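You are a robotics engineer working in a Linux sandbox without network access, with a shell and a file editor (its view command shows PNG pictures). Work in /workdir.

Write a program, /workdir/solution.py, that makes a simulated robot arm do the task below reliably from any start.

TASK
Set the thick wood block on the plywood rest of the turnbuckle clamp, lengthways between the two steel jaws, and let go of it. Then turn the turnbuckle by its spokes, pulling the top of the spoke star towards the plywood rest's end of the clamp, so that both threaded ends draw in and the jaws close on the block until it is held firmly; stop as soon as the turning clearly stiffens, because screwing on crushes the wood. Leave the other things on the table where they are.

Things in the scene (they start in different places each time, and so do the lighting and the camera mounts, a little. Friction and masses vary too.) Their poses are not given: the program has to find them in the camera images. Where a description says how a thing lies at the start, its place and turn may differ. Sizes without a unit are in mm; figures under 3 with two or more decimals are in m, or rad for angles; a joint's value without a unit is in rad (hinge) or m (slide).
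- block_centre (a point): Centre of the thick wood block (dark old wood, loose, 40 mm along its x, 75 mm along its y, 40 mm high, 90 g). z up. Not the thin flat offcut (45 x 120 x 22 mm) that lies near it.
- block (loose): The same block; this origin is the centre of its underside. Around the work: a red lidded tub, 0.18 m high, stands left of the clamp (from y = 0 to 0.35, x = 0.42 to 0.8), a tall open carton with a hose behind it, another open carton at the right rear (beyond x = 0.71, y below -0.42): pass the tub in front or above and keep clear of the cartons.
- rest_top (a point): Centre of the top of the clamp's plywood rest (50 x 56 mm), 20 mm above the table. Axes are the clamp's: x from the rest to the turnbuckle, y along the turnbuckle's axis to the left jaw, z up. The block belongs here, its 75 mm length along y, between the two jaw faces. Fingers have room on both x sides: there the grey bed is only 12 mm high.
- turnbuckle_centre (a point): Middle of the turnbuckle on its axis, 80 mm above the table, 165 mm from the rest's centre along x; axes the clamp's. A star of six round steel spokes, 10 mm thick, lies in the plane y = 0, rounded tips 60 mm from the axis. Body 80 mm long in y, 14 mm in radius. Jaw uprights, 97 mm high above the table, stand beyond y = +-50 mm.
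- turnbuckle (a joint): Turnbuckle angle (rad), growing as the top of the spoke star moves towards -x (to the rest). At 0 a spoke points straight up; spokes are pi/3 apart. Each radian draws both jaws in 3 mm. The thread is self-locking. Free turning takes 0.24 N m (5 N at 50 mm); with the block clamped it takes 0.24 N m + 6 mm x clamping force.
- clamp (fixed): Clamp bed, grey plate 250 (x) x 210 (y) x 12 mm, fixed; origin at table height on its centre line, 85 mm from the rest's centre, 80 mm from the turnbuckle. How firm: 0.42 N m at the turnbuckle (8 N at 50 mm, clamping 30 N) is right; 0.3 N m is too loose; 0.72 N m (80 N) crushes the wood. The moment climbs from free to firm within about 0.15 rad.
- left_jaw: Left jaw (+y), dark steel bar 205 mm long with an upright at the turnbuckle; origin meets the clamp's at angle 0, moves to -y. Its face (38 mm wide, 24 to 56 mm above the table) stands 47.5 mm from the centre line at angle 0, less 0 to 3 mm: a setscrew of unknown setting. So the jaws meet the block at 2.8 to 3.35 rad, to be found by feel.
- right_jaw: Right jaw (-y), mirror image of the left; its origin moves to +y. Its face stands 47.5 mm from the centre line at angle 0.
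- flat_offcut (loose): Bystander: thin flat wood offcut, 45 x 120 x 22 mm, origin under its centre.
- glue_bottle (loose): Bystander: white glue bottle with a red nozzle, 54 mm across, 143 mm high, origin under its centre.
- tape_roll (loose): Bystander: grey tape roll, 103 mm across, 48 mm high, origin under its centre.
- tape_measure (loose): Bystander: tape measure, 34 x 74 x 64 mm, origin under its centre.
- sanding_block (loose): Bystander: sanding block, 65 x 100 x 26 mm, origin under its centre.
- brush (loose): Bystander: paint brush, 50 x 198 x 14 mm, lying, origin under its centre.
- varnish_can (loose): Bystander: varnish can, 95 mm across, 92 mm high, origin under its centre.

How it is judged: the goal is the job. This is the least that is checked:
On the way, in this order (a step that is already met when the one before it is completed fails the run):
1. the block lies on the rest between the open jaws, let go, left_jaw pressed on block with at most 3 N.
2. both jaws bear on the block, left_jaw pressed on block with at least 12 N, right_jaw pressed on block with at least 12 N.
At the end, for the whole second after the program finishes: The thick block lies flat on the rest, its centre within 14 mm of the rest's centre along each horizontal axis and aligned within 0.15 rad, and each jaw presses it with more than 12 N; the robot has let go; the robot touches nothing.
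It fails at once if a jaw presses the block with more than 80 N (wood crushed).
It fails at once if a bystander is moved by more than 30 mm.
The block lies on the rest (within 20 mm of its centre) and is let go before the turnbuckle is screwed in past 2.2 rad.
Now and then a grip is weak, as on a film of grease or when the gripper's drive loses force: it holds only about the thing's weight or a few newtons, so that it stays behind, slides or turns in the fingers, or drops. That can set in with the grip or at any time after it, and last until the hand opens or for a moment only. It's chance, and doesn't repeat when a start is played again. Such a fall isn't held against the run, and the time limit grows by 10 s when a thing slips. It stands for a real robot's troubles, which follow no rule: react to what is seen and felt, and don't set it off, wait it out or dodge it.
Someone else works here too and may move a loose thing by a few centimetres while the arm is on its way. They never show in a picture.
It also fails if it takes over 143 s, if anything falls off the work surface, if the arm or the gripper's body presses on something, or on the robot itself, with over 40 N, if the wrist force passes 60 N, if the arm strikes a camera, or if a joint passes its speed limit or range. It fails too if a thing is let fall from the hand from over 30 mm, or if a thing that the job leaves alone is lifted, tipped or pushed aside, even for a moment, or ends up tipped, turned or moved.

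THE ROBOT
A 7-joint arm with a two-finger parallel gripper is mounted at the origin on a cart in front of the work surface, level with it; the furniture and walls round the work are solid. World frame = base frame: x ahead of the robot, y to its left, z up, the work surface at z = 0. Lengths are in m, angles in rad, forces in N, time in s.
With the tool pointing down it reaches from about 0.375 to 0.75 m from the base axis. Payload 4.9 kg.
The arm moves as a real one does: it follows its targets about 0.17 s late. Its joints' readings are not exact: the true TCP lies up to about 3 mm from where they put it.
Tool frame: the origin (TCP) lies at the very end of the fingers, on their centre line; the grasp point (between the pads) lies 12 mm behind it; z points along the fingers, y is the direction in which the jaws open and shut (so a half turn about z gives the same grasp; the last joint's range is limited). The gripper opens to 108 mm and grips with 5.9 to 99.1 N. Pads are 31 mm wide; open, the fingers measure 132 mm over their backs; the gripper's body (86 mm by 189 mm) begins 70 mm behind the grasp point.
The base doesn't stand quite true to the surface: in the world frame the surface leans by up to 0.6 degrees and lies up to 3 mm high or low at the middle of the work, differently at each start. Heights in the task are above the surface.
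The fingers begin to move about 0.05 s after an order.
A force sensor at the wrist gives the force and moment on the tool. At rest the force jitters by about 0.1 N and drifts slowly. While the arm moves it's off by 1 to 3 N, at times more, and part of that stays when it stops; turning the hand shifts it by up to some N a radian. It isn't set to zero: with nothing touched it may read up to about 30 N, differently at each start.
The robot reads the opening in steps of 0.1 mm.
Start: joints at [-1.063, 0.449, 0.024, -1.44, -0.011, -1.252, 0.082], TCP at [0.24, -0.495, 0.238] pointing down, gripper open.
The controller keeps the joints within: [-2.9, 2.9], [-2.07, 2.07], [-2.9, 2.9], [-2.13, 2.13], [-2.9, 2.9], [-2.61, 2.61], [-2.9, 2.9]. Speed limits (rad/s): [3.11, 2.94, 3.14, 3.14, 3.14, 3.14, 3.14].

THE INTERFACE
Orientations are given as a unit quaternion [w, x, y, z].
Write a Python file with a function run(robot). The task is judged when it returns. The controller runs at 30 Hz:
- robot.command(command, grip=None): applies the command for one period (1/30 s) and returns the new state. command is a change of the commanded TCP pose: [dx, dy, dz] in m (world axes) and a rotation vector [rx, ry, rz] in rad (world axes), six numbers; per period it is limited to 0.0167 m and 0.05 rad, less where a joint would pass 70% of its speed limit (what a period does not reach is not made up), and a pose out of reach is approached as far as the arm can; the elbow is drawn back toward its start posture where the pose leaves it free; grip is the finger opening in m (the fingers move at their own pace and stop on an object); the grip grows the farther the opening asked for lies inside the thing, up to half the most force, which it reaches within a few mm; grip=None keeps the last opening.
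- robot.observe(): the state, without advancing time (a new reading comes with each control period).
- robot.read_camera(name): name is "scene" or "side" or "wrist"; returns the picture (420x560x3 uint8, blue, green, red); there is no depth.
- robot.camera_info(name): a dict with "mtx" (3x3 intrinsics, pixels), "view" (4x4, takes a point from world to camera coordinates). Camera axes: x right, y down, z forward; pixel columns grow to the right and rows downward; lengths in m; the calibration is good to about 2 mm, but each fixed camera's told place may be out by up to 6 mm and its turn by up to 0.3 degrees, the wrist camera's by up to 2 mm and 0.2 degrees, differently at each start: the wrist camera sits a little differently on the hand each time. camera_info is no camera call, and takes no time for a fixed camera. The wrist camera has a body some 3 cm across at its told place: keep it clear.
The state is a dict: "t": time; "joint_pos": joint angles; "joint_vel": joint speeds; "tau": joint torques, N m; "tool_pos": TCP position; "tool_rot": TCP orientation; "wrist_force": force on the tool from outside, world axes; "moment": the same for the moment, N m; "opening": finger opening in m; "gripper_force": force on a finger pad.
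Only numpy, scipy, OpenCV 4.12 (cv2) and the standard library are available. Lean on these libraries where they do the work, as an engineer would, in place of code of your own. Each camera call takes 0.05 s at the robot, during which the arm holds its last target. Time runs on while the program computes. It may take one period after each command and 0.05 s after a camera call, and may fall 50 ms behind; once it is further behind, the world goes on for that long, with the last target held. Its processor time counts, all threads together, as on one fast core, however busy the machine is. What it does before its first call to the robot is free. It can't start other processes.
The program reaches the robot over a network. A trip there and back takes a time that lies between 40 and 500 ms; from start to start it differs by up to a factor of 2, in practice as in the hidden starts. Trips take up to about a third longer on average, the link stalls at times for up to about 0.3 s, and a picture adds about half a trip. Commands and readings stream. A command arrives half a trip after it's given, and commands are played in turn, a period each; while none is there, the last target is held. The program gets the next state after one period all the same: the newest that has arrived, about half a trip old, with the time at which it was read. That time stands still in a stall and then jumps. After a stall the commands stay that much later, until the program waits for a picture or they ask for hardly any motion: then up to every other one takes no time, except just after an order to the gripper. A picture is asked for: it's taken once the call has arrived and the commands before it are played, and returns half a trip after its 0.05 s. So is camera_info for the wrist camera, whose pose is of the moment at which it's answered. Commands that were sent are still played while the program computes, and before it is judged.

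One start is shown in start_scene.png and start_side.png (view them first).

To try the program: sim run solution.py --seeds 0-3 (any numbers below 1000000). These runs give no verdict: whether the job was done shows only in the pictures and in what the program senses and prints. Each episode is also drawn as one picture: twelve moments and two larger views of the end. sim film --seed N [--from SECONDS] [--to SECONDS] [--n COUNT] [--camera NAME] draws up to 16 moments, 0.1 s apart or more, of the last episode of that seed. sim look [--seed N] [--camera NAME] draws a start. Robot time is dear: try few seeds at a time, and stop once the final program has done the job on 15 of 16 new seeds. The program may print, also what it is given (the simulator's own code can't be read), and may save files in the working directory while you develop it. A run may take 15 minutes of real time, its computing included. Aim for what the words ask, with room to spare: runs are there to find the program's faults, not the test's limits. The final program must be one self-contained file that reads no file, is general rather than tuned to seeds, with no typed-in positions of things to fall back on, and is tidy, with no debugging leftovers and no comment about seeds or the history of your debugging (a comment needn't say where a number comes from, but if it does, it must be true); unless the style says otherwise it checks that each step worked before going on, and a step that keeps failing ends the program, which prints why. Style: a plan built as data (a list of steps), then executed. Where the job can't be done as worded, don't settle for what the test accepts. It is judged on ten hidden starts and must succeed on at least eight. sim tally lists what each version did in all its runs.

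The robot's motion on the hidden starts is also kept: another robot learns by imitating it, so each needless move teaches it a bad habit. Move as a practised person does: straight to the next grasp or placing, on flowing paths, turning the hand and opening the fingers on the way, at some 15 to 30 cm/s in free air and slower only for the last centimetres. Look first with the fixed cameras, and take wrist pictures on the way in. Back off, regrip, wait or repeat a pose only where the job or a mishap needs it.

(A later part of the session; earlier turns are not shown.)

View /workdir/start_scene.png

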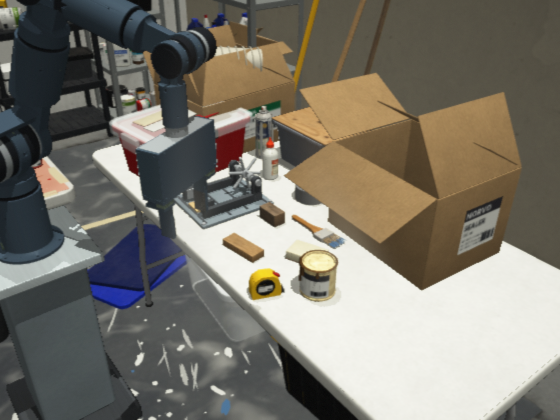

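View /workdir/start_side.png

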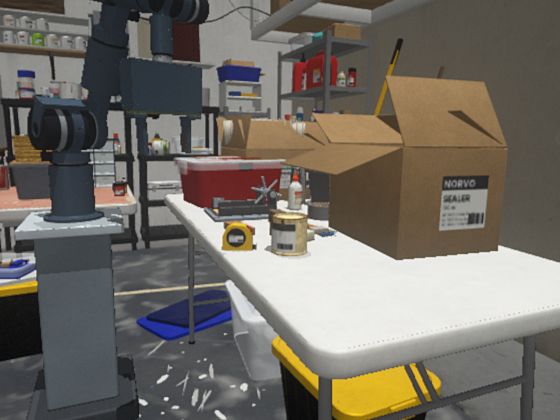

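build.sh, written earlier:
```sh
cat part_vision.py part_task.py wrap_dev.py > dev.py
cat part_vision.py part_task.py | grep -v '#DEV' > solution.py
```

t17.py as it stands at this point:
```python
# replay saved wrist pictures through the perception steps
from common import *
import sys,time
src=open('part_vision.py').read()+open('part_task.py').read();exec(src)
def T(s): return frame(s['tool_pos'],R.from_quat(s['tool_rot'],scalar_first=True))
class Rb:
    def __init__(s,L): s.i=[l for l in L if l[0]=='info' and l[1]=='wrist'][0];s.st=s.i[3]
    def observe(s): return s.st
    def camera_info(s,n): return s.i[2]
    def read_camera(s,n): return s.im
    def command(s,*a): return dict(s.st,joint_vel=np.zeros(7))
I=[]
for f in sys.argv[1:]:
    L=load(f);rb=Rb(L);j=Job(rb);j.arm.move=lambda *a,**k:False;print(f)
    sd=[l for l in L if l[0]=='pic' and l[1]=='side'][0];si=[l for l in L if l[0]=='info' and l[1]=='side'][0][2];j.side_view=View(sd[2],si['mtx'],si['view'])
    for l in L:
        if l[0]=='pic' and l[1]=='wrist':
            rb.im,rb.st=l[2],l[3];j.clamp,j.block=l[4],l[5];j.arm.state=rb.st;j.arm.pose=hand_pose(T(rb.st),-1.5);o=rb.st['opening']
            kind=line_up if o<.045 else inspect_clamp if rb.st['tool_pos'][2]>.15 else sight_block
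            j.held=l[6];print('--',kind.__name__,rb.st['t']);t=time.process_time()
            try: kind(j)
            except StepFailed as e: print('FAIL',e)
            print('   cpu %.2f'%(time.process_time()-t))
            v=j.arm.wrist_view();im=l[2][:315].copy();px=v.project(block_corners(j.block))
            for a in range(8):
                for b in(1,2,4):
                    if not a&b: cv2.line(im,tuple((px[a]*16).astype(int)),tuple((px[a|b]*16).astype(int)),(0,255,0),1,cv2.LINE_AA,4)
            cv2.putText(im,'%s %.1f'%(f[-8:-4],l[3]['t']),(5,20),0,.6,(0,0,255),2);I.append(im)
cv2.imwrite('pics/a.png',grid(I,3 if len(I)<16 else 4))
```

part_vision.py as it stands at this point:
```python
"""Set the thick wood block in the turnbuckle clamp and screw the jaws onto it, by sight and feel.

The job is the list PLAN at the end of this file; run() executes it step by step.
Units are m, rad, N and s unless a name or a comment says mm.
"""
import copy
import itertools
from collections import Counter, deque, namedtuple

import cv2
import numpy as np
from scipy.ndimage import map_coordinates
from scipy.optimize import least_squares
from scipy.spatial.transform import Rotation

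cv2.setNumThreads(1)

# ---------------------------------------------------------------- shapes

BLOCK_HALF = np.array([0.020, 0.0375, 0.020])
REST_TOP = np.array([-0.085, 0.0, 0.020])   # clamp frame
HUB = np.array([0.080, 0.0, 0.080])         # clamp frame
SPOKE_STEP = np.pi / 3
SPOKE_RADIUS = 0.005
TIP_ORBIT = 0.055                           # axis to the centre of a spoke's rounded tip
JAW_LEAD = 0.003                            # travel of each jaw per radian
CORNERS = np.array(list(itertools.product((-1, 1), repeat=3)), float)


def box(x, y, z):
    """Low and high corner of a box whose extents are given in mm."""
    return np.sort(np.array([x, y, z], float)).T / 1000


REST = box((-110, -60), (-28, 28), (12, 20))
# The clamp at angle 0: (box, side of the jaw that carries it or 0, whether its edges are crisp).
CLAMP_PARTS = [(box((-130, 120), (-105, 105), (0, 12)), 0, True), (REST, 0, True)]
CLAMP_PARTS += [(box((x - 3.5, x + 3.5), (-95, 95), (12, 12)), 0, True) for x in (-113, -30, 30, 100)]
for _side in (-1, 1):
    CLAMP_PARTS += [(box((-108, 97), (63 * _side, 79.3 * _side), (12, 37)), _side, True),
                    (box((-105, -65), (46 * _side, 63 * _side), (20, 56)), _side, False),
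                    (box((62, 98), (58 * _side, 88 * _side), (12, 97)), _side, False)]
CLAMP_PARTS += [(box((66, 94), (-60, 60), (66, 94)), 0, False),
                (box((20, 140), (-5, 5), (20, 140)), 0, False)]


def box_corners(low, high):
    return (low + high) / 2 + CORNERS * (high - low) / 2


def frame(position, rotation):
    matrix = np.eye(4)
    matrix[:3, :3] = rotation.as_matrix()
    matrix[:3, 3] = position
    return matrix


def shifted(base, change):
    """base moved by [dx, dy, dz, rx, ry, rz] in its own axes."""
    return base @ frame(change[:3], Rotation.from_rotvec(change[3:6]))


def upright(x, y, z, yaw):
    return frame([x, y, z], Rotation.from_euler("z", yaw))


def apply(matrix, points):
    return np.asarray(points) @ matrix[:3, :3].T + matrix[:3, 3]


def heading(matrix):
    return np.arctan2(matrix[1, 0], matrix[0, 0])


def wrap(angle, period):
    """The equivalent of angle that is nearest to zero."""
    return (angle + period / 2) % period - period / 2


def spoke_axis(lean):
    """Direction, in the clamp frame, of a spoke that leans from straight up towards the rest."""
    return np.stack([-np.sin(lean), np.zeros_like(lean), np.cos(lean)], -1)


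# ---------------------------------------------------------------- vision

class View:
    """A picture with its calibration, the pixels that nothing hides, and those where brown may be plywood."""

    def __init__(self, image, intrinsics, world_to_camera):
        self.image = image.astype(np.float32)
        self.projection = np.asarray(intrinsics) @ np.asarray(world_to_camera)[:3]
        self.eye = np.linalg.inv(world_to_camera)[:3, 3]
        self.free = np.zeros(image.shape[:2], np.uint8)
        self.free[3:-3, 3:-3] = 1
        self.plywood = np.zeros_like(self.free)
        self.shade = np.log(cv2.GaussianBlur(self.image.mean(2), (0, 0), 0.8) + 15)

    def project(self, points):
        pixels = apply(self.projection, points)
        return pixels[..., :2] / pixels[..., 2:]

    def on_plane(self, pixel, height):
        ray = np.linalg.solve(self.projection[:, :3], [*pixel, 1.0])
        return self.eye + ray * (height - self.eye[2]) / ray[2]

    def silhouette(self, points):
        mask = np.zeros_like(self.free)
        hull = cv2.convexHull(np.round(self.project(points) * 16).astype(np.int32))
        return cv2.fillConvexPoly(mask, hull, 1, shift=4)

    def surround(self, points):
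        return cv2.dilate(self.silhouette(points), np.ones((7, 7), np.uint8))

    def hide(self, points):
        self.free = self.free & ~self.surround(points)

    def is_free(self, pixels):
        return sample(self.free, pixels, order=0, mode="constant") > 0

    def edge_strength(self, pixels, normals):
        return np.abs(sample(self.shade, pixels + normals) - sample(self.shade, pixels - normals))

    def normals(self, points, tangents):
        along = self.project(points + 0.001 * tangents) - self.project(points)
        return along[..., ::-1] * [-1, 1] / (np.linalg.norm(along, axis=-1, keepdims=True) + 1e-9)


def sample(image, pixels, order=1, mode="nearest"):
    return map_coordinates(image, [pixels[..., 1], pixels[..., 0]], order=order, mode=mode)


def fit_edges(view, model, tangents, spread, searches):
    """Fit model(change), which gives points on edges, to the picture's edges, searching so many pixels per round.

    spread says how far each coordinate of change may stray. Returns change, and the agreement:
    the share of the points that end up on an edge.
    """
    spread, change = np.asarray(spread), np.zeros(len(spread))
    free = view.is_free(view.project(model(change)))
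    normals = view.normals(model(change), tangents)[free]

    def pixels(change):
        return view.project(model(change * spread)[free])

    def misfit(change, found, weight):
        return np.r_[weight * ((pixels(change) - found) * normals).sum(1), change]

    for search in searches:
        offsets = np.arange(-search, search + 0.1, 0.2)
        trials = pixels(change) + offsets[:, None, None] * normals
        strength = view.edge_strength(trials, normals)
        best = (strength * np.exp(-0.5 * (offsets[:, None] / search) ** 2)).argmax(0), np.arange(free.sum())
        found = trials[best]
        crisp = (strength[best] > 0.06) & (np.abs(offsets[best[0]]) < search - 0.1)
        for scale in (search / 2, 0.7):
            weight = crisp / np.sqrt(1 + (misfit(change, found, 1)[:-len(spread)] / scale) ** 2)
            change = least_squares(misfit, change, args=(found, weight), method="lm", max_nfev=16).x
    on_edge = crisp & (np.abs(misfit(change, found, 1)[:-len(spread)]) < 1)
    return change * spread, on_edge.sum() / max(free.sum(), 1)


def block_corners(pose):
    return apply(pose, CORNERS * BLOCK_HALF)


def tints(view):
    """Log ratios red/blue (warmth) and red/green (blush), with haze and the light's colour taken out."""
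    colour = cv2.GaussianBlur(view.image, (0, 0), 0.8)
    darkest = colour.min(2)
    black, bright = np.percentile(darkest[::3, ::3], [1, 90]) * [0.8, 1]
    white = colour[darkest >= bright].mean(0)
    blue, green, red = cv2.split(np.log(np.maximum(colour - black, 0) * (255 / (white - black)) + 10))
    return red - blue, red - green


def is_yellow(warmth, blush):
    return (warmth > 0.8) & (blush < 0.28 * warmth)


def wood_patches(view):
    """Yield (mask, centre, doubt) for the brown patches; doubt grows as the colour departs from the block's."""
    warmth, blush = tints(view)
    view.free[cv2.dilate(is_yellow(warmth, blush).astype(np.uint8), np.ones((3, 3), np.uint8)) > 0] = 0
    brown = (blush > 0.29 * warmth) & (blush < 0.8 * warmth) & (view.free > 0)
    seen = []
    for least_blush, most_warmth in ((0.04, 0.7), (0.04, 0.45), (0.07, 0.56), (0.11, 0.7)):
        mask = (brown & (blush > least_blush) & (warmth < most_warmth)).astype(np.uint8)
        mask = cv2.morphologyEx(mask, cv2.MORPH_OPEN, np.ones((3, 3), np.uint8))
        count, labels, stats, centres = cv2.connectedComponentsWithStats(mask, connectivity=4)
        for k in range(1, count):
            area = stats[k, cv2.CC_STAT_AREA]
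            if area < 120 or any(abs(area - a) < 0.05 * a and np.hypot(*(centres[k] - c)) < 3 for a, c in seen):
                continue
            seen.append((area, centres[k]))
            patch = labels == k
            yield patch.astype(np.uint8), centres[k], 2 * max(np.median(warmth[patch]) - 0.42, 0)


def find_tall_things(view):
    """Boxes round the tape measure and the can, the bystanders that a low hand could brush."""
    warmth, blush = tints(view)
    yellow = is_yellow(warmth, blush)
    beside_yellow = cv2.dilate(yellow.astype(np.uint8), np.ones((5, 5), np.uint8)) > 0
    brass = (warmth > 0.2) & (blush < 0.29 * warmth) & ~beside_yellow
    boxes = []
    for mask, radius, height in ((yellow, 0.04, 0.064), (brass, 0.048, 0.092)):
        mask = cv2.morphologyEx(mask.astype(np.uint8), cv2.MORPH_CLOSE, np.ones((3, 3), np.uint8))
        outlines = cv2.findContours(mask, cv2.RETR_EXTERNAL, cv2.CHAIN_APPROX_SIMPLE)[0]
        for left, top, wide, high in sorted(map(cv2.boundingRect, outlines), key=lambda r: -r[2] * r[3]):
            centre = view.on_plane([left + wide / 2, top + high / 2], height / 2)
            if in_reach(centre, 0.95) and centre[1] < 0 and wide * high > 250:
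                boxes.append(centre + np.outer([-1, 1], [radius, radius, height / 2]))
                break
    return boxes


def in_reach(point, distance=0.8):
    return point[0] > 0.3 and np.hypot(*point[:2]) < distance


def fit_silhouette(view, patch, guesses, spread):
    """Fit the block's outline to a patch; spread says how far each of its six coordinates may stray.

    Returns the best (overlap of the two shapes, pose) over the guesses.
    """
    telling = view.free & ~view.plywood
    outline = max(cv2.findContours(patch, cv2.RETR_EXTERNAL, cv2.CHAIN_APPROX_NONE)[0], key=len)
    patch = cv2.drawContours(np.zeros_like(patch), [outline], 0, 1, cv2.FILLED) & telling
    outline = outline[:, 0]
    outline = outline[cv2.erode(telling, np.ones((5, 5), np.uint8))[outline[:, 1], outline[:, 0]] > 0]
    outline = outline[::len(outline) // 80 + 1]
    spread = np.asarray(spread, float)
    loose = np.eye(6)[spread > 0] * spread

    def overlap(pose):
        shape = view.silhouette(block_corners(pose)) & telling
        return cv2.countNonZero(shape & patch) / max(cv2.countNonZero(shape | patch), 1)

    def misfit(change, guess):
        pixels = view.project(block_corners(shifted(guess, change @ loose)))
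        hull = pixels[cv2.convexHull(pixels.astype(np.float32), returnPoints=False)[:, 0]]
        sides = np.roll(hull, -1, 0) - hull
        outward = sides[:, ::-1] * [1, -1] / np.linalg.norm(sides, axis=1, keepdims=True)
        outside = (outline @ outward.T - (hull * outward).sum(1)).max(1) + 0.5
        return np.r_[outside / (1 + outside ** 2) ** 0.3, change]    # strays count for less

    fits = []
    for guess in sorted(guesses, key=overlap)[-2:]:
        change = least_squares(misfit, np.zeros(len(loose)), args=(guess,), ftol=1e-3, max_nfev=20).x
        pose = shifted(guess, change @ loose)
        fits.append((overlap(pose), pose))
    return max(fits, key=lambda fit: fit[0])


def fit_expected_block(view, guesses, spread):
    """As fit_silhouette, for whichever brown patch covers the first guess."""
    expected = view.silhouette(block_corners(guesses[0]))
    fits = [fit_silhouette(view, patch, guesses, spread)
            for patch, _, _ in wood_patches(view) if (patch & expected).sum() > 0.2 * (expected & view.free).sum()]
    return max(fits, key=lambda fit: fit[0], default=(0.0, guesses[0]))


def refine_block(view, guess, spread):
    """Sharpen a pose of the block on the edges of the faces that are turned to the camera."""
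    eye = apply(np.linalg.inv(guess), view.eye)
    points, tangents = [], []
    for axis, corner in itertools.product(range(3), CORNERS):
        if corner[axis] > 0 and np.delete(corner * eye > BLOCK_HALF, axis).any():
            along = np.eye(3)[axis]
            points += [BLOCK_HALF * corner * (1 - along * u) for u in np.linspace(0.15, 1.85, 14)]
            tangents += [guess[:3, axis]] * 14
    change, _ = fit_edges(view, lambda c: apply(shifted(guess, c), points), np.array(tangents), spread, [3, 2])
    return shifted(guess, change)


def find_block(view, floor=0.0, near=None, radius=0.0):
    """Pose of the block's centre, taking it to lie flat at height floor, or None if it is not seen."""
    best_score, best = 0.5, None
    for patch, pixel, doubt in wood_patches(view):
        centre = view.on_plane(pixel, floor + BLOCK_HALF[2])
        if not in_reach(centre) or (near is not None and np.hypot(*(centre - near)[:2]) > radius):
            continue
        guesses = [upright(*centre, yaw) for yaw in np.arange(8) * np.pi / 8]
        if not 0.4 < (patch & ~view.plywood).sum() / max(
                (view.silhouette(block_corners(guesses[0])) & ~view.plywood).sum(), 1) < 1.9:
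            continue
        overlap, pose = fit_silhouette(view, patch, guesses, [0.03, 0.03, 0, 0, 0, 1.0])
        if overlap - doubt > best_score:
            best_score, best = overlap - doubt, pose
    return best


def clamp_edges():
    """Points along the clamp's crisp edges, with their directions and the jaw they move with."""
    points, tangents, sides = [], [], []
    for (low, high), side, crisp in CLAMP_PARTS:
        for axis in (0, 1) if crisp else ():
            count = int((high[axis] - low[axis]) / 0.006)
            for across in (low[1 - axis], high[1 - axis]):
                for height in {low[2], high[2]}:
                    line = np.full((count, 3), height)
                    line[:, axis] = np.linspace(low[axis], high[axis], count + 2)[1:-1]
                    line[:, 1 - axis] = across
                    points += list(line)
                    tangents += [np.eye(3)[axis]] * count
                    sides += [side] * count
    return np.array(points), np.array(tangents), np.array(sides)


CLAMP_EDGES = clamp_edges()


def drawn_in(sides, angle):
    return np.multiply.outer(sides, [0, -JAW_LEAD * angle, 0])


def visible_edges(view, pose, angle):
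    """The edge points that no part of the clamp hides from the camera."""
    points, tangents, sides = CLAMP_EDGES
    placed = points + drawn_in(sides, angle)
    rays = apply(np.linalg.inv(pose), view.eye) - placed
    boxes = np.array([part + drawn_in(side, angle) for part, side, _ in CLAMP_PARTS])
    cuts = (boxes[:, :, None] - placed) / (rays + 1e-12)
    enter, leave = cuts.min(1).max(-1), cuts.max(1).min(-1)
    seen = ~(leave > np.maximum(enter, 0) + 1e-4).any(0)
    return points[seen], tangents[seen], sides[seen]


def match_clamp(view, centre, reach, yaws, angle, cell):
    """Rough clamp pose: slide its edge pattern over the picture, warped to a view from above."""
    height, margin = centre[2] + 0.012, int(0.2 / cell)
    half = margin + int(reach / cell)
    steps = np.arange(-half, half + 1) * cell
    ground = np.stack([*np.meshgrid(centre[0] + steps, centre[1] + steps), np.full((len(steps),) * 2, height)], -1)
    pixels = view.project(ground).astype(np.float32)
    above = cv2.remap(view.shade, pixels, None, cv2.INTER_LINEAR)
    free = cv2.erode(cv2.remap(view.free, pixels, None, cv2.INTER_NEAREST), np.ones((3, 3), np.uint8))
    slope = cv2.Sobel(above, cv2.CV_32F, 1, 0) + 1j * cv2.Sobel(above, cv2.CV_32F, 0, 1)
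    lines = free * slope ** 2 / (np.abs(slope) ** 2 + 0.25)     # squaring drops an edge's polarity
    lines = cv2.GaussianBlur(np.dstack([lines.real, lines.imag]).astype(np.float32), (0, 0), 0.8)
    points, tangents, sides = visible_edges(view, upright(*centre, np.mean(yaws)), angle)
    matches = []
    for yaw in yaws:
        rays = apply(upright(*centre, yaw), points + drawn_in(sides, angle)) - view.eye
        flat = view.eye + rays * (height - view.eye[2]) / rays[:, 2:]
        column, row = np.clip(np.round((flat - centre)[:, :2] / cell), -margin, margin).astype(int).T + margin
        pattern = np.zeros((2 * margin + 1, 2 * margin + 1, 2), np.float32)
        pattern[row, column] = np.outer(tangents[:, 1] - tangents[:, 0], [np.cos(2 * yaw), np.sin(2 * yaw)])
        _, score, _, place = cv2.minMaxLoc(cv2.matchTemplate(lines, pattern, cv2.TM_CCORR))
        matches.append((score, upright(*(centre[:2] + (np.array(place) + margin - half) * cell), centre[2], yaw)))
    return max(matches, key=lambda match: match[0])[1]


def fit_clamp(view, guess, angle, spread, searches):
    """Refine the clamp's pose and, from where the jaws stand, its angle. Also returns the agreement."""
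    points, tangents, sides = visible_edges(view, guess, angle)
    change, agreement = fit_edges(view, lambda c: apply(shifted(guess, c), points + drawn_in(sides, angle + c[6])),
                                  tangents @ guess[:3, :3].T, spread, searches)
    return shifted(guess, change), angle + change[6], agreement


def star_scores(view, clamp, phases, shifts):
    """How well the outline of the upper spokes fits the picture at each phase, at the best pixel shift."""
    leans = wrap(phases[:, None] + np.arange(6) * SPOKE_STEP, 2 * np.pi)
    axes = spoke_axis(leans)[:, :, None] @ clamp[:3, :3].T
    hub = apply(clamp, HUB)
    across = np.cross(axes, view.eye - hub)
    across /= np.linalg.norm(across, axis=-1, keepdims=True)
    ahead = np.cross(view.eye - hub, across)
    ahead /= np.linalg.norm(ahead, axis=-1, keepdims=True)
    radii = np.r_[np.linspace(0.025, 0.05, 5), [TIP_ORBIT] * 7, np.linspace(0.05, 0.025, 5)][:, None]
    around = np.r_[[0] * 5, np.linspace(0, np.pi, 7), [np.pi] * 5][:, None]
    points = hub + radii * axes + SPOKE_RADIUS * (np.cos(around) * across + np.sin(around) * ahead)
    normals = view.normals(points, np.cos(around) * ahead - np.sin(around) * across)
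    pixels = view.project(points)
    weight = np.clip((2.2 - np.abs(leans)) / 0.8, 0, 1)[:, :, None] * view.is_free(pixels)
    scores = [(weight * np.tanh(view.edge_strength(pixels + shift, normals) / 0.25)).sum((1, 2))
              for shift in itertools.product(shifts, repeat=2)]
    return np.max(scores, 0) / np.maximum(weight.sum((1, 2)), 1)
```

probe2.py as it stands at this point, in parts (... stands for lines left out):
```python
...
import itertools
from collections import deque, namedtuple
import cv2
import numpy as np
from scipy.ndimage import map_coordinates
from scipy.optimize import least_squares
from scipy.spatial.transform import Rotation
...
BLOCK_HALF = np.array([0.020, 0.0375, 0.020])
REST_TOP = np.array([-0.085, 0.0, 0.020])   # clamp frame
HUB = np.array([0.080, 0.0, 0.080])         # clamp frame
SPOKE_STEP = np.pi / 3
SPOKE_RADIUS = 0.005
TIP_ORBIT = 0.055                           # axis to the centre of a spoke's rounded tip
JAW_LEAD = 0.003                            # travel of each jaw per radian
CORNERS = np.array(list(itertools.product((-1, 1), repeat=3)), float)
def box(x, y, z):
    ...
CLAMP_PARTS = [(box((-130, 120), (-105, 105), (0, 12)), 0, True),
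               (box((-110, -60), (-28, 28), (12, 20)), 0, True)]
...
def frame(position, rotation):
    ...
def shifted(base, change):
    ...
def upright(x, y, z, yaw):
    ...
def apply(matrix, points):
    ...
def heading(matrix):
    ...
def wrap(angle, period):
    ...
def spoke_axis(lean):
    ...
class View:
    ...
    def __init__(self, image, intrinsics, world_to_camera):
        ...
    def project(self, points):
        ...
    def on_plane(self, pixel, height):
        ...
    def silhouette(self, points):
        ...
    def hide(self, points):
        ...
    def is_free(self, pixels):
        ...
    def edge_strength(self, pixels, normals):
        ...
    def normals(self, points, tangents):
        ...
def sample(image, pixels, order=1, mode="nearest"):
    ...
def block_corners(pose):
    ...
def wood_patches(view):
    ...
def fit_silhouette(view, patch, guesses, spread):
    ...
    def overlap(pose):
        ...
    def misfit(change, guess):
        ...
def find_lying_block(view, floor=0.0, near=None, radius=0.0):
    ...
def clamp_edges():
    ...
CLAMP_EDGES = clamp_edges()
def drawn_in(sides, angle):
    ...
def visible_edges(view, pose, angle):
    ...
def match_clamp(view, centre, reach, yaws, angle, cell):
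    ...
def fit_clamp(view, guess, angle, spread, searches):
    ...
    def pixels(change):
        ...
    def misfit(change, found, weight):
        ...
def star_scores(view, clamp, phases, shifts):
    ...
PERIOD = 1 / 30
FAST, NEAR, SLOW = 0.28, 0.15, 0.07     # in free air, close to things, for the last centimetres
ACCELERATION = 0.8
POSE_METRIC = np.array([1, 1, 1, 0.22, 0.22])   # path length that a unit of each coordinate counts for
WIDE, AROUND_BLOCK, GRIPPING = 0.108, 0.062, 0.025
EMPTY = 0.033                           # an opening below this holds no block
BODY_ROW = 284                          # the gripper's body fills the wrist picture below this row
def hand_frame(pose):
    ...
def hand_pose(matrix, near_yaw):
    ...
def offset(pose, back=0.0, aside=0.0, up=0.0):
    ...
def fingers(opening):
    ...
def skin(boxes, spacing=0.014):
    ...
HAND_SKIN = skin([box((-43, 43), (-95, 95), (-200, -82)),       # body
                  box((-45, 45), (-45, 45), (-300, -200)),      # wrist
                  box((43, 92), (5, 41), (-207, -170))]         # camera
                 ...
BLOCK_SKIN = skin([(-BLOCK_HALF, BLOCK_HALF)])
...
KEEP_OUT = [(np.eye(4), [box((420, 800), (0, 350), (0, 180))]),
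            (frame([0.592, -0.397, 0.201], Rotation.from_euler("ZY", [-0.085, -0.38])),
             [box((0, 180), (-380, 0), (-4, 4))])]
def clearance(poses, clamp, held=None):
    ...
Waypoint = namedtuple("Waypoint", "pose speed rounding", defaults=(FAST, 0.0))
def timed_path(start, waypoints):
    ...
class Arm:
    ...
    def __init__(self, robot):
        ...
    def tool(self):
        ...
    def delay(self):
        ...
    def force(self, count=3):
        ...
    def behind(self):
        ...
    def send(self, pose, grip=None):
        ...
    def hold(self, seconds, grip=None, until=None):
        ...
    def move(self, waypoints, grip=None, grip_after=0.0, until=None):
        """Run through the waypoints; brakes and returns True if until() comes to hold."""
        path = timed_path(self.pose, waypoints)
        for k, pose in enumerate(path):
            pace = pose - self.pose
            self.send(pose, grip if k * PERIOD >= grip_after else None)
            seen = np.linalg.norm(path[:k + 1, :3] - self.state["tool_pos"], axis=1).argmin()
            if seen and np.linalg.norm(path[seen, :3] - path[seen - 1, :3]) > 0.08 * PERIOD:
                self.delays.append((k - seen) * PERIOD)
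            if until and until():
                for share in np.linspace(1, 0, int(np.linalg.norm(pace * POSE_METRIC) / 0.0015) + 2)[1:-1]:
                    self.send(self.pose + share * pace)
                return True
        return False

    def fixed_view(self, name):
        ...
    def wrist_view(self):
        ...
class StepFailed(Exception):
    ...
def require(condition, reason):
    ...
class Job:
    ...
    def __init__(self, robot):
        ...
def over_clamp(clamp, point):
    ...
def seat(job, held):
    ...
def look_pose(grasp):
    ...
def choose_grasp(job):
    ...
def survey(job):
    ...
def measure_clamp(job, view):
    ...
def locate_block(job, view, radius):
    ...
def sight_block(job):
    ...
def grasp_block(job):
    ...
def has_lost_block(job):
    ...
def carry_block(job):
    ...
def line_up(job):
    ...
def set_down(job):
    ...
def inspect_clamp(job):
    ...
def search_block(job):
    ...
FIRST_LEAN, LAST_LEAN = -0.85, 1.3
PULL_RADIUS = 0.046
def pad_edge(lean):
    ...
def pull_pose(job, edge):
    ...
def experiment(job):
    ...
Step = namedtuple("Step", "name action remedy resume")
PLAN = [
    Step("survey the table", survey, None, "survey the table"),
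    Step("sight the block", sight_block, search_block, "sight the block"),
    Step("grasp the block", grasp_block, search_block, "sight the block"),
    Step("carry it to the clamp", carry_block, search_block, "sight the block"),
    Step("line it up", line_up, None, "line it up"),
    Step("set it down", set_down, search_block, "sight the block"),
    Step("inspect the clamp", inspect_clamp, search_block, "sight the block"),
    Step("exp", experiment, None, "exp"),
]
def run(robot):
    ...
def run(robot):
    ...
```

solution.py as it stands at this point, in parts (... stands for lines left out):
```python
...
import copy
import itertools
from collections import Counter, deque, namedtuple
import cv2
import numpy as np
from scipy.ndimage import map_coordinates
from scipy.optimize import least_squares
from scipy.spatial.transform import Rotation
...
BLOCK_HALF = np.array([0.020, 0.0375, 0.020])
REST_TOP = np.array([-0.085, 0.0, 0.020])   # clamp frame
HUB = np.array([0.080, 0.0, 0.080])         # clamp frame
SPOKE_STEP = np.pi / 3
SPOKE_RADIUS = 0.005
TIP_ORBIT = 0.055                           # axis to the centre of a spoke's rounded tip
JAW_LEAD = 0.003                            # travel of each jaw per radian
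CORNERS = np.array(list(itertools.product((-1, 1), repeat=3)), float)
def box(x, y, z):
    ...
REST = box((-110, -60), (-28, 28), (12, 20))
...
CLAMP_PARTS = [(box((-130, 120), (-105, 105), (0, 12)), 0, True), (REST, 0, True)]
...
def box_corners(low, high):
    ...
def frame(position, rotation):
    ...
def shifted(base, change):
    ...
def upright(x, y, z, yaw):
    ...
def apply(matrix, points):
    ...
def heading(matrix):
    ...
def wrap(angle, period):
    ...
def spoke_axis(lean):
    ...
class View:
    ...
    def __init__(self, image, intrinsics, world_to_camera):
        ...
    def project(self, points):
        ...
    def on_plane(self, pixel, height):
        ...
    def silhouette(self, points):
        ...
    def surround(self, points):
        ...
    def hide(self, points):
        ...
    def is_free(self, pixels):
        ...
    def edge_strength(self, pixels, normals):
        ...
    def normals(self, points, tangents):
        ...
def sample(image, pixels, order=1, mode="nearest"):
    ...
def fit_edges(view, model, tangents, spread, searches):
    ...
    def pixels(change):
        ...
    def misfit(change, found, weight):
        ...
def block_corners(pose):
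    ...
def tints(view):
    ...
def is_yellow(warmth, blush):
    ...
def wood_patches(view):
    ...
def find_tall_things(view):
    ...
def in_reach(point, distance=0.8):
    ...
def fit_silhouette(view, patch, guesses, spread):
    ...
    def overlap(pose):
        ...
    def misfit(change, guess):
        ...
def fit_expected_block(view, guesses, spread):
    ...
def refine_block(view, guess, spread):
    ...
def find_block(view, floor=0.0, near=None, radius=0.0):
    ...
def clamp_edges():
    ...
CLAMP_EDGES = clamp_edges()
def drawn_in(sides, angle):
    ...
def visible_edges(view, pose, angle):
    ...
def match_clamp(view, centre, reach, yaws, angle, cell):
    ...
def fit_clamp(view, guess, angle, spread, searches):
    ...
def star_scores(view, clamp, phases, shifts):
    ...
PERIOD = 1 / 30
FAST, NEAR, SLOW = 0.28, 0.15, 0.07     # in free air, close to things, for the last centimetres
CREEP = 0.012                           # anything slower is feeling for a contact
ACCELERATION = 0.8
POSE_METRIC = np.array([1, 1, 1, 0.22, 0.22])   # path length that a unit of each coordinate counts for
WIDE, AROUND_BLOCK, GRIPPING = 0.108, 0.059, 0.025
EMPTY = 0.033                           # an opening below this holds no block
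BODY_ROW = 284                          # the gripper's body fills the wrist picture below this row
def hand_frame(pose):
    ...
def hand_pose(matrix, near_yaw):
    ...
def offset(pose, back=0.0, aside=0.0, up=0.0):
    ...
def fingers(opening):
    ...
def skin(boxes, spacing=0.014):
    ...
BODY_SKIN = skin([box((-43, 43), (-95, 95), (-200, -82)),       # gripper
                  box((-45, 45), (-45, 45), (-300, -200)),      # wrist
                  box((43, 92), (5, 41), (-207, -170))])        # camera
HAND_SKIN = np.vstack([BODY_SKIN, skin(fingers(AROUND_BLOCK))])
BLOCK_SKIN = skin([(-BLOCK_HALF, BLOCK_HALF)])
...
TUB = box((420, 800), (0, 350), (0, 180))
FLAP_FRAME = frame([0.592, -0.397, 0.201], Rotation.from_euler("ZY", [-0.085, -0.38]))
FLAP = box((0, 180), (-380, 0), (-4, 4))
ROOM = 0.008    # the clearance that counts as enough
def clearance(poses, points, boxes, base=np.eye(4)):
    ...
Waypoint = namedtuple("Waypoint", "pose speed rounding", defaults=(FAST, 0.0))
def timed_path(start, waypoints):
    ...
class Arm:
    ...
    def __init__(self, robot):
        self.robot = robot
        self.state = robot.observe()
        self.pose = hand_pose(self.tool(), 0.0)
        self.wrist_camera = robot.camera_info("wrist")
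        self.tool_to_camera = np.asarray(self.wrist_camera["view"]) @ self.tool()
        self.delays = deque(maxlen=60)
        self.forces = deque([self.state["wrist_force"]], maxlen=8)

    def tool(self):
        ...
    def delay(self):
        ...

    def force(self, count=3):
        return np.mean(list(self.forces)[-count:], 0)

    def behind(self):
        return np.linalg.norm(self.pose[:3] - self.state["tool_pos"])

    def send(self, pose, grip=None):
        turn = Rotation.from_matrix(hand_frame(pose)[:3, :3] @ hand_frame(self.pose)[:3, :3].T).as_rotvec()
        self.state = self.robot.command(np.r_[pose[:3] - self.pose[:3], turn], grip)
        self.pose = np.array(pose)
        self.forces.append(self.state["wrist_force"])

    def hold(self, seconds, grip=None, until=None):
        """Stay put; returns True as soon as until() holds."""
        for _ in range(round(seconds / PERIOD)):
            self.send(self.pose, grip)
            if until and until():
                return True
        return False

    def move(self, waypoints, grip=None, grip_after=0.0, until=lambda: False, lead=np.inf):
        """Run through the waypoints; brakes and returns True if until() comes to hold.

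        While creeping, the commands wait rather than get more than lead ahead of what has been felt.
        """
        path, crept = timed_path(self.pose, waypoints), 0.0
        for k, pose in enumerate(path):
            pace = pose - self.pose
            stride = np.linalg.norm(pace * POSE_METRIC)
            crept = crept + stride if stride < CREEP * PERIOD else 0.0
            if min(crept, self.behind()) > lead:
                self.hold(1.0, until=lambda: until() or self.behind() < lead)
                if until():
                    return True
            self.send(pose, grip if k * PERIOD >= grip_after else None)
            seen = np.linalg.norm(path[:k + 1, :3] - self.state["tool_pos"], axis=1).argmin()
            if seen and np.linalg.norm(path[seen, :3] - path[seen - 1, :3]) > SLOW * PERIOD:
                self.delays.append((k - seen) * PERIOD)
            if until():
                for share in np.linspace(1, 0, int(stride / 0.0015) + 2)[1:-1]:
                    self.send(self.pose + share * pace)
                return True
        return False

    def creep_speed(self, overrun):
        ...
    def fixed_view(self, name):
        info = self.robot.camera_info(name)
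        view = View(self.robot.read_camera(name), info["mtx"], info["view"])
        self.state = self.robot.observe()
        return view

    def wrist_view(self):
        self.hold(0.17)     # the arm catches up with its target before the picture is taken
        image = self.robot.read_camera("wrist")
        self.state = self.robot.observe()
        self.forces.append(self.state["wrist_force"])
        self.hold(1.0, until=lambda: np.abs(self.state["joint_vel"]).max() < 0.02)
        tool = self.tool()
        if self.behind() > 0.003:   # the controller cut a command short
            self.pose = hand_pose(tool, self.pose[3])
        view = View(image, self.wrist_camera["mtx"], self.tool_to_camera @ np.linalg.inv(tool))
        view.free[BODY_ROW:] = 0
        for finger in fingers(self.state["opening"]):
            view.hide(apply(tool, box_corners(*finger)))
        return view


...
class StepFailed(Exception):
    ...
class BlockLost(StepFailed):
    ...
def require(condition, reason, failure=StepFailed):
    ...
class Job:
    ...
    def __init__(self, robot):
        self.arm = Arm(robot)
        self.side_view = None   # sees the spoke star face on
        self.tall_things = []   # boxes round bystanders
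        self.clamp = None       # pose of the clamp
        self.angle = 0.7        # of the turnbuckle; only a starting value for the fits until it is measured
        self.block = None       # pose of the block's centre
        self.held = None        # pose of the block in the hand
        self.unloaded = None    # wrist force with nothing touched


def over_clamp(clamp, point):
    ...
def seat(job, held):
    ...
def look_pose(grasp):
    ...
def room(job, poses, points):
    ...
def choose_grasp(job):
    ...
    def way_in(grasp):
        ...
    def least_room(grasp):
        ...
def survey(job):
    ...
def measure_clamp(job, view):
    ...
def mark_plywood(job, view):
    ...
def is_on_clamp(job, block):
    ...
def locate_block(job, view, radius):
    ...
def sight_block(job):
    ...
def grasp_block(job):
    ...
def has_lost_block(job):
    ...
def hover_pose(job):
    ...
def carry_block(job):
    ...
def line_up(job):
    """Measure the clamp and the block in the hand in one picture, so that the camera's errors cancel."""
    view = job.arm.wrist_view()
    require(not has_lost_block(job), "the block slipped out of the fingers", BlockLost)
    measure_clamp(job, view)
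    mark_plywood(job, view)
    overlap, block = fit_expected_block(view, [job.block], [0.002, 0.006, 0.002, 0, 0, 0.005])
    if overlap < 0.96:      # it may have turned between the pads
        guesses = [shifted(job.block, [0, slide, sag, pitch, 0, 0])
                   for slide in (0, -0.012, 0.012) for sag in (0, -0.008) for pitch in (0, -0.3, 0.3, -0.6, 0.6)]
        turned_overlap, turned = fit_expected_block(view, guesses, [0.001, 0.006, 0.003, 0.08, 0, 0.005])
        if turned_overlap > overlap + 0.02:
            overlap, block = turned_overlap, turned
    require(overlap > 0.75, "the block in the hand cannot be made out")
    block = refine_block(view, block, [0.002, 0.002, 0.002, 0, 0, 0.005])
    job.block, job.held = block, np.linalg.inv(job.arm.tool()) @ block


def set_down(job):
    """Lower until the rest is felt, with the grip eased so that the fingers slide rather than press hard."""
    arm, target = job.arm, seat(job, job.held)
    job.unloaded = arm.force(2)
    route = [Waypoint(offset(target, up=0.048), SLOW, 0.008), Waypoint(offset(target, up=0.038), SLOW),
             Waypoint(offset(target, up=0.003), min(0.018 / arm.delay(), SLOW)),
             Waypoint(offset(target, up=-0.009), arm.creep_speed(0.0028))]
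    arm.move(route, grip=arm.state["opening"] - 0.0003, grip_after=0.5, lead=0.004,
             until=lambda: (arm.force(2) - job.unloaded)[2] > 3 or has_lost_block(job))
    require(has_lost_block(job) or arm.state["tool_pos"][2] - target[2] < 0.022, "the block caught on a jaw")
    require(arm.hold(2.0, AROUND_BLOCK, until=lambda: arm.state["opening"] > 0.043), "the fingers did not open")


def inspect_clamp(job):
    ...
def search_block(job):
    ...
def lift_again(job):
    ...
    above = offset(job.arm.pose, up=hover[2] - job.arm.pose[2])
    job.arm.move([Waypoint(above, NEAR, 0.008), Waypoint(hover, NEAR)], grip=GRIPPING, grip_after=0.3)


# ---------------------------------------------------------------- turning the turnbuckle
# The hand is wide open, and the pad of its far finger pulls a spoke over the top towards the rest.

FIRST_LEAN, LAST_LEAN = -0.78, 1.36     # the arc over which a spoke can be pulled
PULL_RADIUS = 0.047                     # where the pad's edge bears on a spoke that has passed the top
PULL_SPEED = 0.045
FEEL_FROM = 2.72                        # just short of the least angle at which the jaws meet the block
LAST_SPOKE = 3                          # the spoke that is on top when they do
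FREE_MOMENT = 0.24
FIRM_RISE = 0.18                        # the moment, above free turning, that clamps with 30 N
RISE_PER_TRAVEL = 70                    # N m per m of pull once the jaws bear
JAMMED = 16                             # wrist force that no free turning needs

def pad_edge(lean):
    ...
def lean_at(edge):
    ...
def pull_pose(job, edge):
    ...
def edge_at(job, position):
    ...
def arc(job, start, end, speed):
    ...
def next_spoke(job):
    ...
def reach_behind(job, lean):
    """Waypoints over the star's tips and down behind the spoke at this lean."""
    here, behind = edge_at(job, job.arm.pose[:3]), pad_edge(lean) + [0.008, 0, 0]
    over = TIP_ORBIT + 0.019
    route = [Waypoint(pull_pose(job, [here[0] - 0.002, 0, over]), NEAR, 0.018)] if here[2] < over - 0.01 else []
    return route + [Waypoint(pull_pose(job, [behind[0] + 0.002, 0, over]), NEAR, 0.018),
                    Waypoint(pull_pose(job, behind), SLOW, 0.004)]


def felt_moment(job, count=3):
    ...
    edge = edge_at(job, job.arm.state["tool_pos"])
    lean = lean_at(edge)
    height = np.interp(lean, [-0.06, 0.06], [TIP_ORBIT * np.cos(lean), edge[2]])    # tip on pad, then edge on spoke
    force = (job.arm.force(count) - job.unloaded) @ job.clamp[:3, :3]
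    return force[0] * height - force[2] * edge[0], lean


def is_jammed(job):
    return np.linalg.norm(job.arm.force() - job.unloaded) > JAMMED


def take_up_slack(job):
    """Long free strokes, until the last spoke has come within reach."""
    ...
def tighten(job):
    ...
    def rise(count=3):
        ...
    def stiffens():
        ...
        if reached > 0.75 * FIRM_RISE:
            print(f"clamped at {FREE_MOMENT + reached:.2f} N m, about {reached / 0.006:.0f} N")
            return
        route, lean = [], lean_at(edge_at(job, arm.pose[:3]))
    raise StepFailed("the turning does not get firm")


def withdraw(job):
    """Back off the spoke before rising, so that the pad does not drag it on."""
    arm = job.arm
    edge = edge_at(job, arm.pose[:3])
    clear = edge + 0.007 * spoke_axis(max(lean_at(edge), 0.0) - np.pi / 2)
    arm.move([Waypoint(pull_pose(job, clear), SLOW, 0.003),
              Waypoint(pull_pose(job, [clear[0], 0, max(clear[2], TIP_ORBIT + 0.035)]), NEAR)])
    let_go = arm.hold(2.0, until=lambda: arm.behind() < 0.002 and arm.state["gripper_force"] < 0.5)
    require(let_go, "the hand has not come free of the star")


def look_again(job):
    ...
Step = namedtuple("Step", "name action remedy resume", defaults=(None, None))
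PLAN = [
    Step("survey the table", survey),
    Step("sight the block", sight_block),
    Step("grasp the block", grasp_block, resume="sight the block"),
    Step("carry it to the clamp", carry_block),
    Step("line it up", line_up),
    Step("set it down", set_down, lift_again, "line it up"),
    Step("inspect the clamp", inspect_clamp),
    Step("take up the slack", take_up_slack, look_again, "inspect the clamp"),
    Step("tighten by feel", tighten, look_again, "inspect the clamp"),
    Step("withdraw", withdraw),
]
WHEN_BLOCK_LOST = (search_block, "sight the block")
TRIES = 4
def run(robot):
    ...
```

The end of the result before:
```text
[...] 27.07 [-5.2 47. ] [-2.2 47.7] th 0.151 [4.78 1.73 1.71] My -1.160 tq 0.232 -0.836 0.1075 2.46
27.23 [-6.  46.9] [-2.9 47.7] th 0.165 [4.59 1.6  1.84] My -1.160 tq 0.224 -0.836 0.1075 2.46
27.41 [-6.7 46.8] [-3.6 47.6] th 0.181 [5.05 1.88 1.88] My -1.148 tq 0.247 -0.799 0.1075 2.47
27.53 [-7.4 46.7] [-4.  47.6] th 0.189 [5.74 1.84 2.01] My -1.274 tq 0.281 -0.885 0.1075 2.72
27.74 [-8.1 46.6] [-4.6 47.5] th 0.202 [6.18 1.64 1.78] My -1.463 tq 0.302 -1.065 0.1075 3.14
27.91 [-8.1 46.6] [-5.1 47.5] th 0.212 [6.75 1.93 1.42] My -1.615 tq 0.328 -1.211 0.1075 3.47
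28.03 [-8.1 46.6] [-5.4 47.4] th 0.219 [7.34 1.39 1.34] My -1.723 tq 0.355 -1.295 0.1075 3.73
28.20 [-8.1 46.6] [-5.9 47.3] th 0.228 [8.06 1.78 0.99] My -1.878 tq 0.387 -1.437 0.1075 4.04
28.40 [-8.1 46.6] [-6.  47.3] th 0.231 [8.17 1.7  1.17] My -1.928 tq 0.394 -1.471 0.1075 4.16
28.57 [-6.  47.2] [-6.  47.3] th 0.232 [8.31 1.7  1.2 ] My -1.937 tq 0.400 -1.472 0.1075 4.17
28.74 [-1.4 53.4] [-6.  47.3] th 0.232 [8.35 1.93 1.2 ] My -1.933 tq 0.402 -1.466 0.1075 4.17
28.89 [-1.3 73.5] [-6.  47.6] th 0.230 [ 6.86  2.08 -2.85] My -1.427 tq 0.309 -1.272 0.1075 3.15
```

```bash
cd /workdir; python3 - <<'E'
s=open('part_vision.py').read()
s=s.replace("(63 * _side, 79.3 * _side)","(62.7 * _side, 79 * _side)")
open('part_vision.py','w').write(s)
s=open('part_task.py').read()
s=s.replace("until=lambda: False, lead=np.inf):","until=lambda: False):")
s=s.replace('''        While creeping, the commands wait rather than get more than lead ahead of what has been felt.
''','''        A creeping arm waits while the link stalls, so that it never goes on far without feeling.
''')
s=s.replace("path, crept = timed_path(self.pose, waypoints), 0.0","path = timed_path(self.pose, waypoints)")
a=s.index("            crept = crept + stride");b=s.index("            self.send(pose, grip if")
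s=s[:a]+'''            if stride < CREEP * PERIOD and self.stale > 2:
                self.hold(1.0, until=lambda: not self.stale)
'''+s[b:]
s=s.replace('''        self.state = self.robot.command(np.r_[pose[:3] - self.pose[:3], turn], grip)
        self.pose = np.array(pose)
        self.forces.append(self.state["wrist_force"])
''','''        self.take(self.robot.command(np.r_[pose[:3] - self.pose[:3], turn], grip))
        self.pose = np.array(pose)
''').replace('''    def send(self, pose''','''    def take(self, state):
        self.stale = self.stale + 1 if state["t"] == self.state["t"] else 0
        self.state = state
        if not self.stale:
            self.forces.append(state["wrist_force"])

    def send(self, pose''').replace('''        self.delays = deque(maxlen=60)
''','''        self.stale = 0      # periods without a new reading
        self.delays = deque(maxlen=60)
''').replace('''        self.state = self.robot.observe()
        self.forces.append(self.state["wrist_force"])
''','''        self.take(self.robot.observe())
''').replace('''        self.state = self.robot.observe()
        return view''','''        self.take(self.robot.observe())
        return view''')
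s=s.replace('''    job.block, job.held = block, np.linalg.inv(job.arm.tool()) @ block
''','''    # Depth is uncertain in this picture: only a clear sag counts.
    block[2, 3] -= np.clip(block[2, 3] - job.block[2, 3], -0.003, 0.003)
    job.block, job.held = block, np.linalg.inv(job.arm.tool()) @ block
''')
s=s.replace("arm.creep_speed(0.0028)","arm.creep_speed(0.0022)").replace("grip_after=0.5, lead=0.004,","grip_after=0.5,")
s=s.replace('''FIRST_LEAN, LAST_LEAN = -0.78, 1.36     # the arc over which a spoke can be pulled
''','''FIRST_LEAN, LAST_LEAN = -0.65, 1.35     # the arc over which a spoke can be pulled
STROKE_END = 0.52                       # the lean at which a free stroke ends
RUN_UP = 0.18                           # the pad joins the spoke's arc this far behind it
''').replace("FEEL_FROM = 2.72","FEEL_FROM = 2.70")
s=s.replace('''    """Waypoints over the star's tips and down behind the spoke at this lean."""
    here, behind = edge_at(job, job.arm.pose[:3]), pad_edge(lean) + [0.008, 0, 0]
''','''    """Waypoints over the star's tips and down on to the arc behind the spoke at this lean."""
    here, behind = edge_at(job, job.arm.pose[:3]), pad_edge(lean - RUN_UP)
''').replace('''[behind[0] + 0.002, 0, over]), NEAR, 0.018),
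                    Waypoint(pull_pose(job, behind), SLOW, 0.004)]''','''[behind[0] + 0.004, 0, over]), NEAR, 0.018),
                    Waypoint(pull_pose(job, behind + [0.002, 0, 0]), SLOW, 0.002)]''')
s=s.replace("        self.unloaded = None    # wrist force with nothing touched\n","        self.unloaded = None    # wrist force with nothing touched\n        self.free_moments = [FREE_MOMENT] * 5   # felt while the turnbuckle turns freely\n")
a=s.index("def is_jammed");b=s.index("def withdraw")
s=s[:a]+'''def is_pulling(job):
    return job.arm.state["gripper_force"] > 1


def is_jammed(job):
    return np.linalg.norm(job.arm.force() - job.unloaded) > JAMMED


def take_up_slack(job):
    """Free strokes, spoke after spoke, until the last one has come within reach."""
    def resists():
        if is_pulling(job):
            job.free_moments.append(felt_moment(job)[0])
        return is_jammed(job)

    while next_spoke(job)[0] < LAST_SPOKE:
        spoke, lean = next_spoke(job)
        route = reach_behind(job, lean) + arc(job, lean - RUN_UP, STROKE_END, PULL_SPEED)
        require(not job.arm.move(route, grip=WIDE, until=resists), "the turnbuckle does not turn freely")
        require(job.arm.hold(1.2, until=lambda: is_pulling(job)), "the finger missed the spoke")
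        job.angle = spoke * SPOKE_STEP + STROKE_END - 0.04     # the arm's give leaves the spoke a little short


def tighten(job):
    """Pull on slowly until the turning stiffens, then check at rest that the block is held firmly."""
    arm, (spoke, lean) = job.arm, next_spoke(job)
    route, behind, free_moment = reach_behind(job, lean), lean - RUN_UP, np.median(job.free_moments)
    feel_from = start = max(FEEL_FROM - spoke * SPOKE_STEP, behind)
    if feel_from > behind:
        route += arc(job, behind, feel_from, PULL_SPEED)
    on_this_spoke = False       # the first readings to arrive still belong to the stroke before

    def stiffens():
        nonlocal on_this_spoke
        moment, felt_lean = felt_moment(job)
        on_this_spoke |= felt_lean < lean
        feeling = on_this_spoke and is_pulling(job) and felt_lean > feel_from
        return is_jammed(job) or (feeling and moment - free_moment > alarm)

    rise = 0.0
    for _ in range(6):
        # The arm runs on after the alarm; its speed is such that this takes it to about firm.
        alarm = max(rise, 0) + 0.06
        overrun = max((FIRM_RISE + 0.025 - alarm) / RISE_PER_TRAVEL, 0.0006)
        route += arc(job, start, LAST_LEAN, arm.creep_speed(overrun))
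        require(arm.move(route, grip=WIDE, until=stiffens), "the turning never stiffened")
        arm.hold(arm.delay() + 0.1)
        moment, felt_lean = felt_moment(job, 5)
        rise = moment - free_moment
        print('felt %.3f free %.3f angle %.3f t %.1f'%(rise,free_moment,felt_lean+spoke*SPOKE_STEP,arm.state['t']),arm.force()-job.unloaded)  #DEV
        require(is_pulling(job) and felt_lean > feel_from - 0.1, "the finger is caught on the star")
        if rise > 0.75 * FIRM_RISE:
            print(f"the turning stiffened by {rise:.2f} N m: clamped with about {rise / 0.006:.0f} N")
            return
        route, start = [], lean_at(edge_at(job, arm.pose[:3]))
    raise StepFailed("the turning does not get firm")


'''+s[b:]
s=s.replace('arm.state["gripper_force"] < 0.5)','not is_pulling(job))')
open('part_task.py','w').write(s)
E
sh build.sh; mv data/r_* old/; sim run dev.py --seeds 13,7,8,16,22,23 2>&1 | cut -c1-200 | grep -v -- '--'
```

```text
seed 13: ran (29.87 s, 1.02 s of it while the program computed)
  peaks (forces smoothed over 0.04 s; joint_speed as a share of its limit): {'wrist_N': 29.04, 'joint_speed': 0.29}; upsets: ['block was moved 32 mm at 3.4 s']
  printed:
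    /workdir/data/r_20871_2375.pkl
    scene block [ 0.5557 -0.448   0.02  ] -0.36758470889930134
    wrist block [ 0.5324 -0.4779  0.0173] 2.8477638664866523 [0. 0.]
    grasp [ 0.5324 -0.4779  0.0193 -1.8646  0.    ]
    carry 0.0 0.0
    clamp [ 0.5968 -0.2194 -0.0019] -0.095 1.30 0.96
    inhand 0.922 [ 0.0018 -0.0014 -0.0011] [-0.     -0.      0.0028]
    turned 0.927 [ 0.0016 -0.0019 -0.0024] [0.017  0.     0.0025]
    refined      [ 0.0019 -0.0013 -0.0026] [-0.     -0.      0.0026]
    touch 0.0006 -0.0021 delay 0.63 gf 17.4
    clamp [ 0.5976 -0.2216  0.0005] -0.097 1.13 0.93
    seat 0.88 [ 0.0002 -0.0009 -0.    ] 0.0019669466412270803
    angle by jaws 1.13 -> 1.00
    felt 0.197 free 0.240 angle 2.840 t 26.8 [ 6.781   1.1251 -4.2796]
    the turning stiffened by 0.20 N m: clamped with about 33 N
    done
seed 7: ran (34.58 s, 1.05 s of it while the program computed)
  peaks (forces smoothed over 0.04 s; joint_speed as a share of its limit): {'wrist_N': 28.0, 'joint_speed': 0.39}
  printed:
    /workdir/data/r_20872_2376.pkl
    scene block [ 0.4618 -0.3265  0.02  ] 1.1096235763490587
    wrist block [ 0.4608 -0.3282  0.0162] 1.2235874879063984 [0. 0.]
    grasp [ 0.4608 -0.3282  0.0182 -0.3472  0.    ]
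    carry 0.0 0.008
    clamp [ 0.5905 -0.1833 -0.0006] -0.115 0.37 0.96
    inhand 0.944 [ 0.0003  0.0003 -0.0002] [-0.      0.      0.0046]
    turned 0.950 [ 0.0003  0.0007 -0.0007] [-0.0226  0.      0.0043]
    refined      [ 0.0001  0.0004 -0.0018] [-0.      0.      0.0037]
    touch -0.0013 -0.0044 delay 0.50 gf 18.4
    clamp [ 0.5912 -0.1837  0.0007] -0.110 0.20 0.87
    seat 0.90 [-0.0002 -0.0014  0.    ] 0.002064298475161367
    angle by jaws 0.20 -> 0.12
    felt 0.187 free 0.254 angle 3.116 t 31.8 [ 7.4841 -0.6335 -7.8855]
    the turning stiffened by 0.19 N m: clamped with about 31 N
    done
seed 8: ran (23.19 s, 1.32 s of it while the program computed)
  peaks (forces smoothed over 0.04 s; joint_speed as a share of its limit): {'wrist_N': 26.97, 'joint_speed': 0.36}; upsets: ['block was moved 16 mm at 3.5 s']
  printed:
    /workdir/data/r_20871_2379.pkl
    scene block [ 0.4368 -0.5063  0.02  ] 2.120671540260844
    wrist block [ 0.4389 -0.493   0.0149] 2.053055893802375 [0. 0.]
    grasp [ 0.4389 -0.493   0.0169 -2.6593  0.    ]
    carry 0.0 0.008
    clamp [ 0.5221 -0.1821 -0.0032] 0.138 0.52 0.90
    inhand 0.799 [-0.0018 -0.0085  0.0016] [-0.     -0.     -0.0051]
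    turned 0.877 [-0.0015 -0.0072  0.0042] [ 0.6176  0.0007 -0.0043]
    refined      [-0.0009 -0.0073  0.0043] [ 0.6176  0.0013 -0.0062]
    touch 0.0277 0.0030 delay 0.50 gf 16.7
    set it down: the block caught on a jaw
    clamp [ 0.5234 -0.1815 -0.0013] 0.133 0.99 0.73
    inhand 0.995 [ 0.0008 -0.0004  0.0034] [-0.      0.     -0.0004]
    refined      [ 0.0008 -0.0008  0.0034] [-0.      0.      0.0004]
    touch 0.0049 0.0002 delay 0.50 gf 16.0
    clamp [ 0.5217 -0.1846 -0.0029] 0.136 0.11 0.90
    seat 0.72 [-0.0004  0.0006  0.    ] 0.008151374619324888
    inspect the clamp: the block does not lie square on the rest
    sight the block: the hand has no room to grasp the block
    sight the block: the hand has no room to grasp the block
    sight the block: the hand has no room to grasp the block
    sight the block: the hand has no room to grasp the block
    giving up: 'sight the block' failed 4 times
seed 16: ran (37.29 s, 0.88 s of it while the program computed)
  peaks (forces smoothed over 0.04 s; joint_speed as a share of its limit): {'wrist_N': 20.25, 'joint_speed': 0.67}; upsets: ['block was moved 20 mm at 3.3 s']
  printed:
    /workdir/data/r_20872_2380.pkl
    scene block [ 0.6229 -0.3582  0.02  ] 1.2423365918962106
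    wrist block [ 0.6338 -0.3714  0.0157] 1.3024756588621003 [0. 0.]
    grasp [ 0.6338 -0.3714  0.0257 -0.2683  0.    ]
    carry 0.0 0.0
    clamp [ 0.5859 -0.2035 -0.0007] -0.063 0.63 0.95
    inhand 0.984 [0.0007 0.0042 0.0003] [-0.     -0.     -0.0001]
    refined      [ 0.0003  0.0038 -0.0013] [-0.     -0.      0.0009]
    touch -0.0030 -0.0054 delay 0.63 gf 20.3
    clamp [ 0.5868 -0.2033  0.0014] -0.059 0.44 0.89
    seat 0.89 [-0.0008 -0.0025  0.    ] -0.0029988349169146147
    angle by jaws 0.44 -> 0.34
    felt 0.169 free 0.231 angle 3.169 t 34.4 [ 7.6311  0.3186 -7.877 ]
    the turning stiffened by 0.17 N m: clamped with about 28 N
    done
seed 22: ran (33.04 s, 0.79 s of it while the program computed)
  peaks (forces smoothed over 0.04 s; joint_speed as a share of its limit): {'wrist_N': 27.46, 'joint_speed': 0.41}
  printed:
    /workdir/data/r_20915_2409.pkl
    scene block [ 0.5091 -0.4669  0.02  ] 1.5879122485346397
    wrist block [ 0.5038 -0.4632  0.015 ] 1.5567638193315585 [0. 0.]
    grasp [ 0.5038 -0.4632  0.017  -0.014   0.2   ]
    carry 0.0 0.008
    clamp [ 0.5261 -0.1267 -0.0059] 0.077 1.04 0.94
    inhand 0.970 [-0.0006  0.0001 -0.0015] [-0.      0.      0.0015]
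    refined      [-0.0003  0.0005 -0.0028] [-0.      0.      0.0022]
    touch 0.0016 -0.0005 delay 0.70 gf 16.3
    clamp [ 0.528  -0.1263 -0.0046] 0.080 1.05 0.91
    seat 0.85 [-0.001  -0.0005  0.    ] -0.002787321230737748
    angle by jaws 1.05 -> 0.98
    felt 0.199 free 0.242 angle 3.134 t 30.2 [ 7.7412  0.2027 -8.2924]
    the turning stiffened by 0.20 N m: clamped with about 33 N
    done
seed 23: ran (14.47 s, 1.02 s of it while the program computed)
  peaks (forces smoothed over 0.04 s; joint_speed as a share of its limit): {'wrist_N': 1.16, 'joint_speed': 0.21}; upsets: ['block was moved 27 mm at 2.9 s']
  printed:
    /workdir/data/r_20920_2417.pkl
    scene block [ 0.5896 -0.4002  0.02  ] 0.113658645019746
    sight the block: the block is not where it was expected
    scene block [ 0.6103 -0.3829  0.02  ] 0.12814150356622914
    sight the block: the block is not where it was expected
    scene block [ 0.6103 -0.3828  0.02  ] 0.12453644517733742
    sight the block: the block is not where it was expected
    scene block [ 0.6103 -0.3828  0.02  ] 0.12160322101786046
    sight the block: the block is not where it was expected
    giving up: 'sight the block' failed 4 times
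seed 7 drawn, picture: /workdir/pics/film_24_7.png
seed 8 drawn, picture: /workdir/pics/film_24_8.png
seed 13 drawn, picture: /workdir/pics/film_24_13.png
seed 16 drawn, picture: /workdir/pics/film_24_16.png
seed 22 drawn, picture: /workdir/pics/film_24_22.png
seed 23 drawn, picture: /workdir/pics/film_24_23.png
6 run
```

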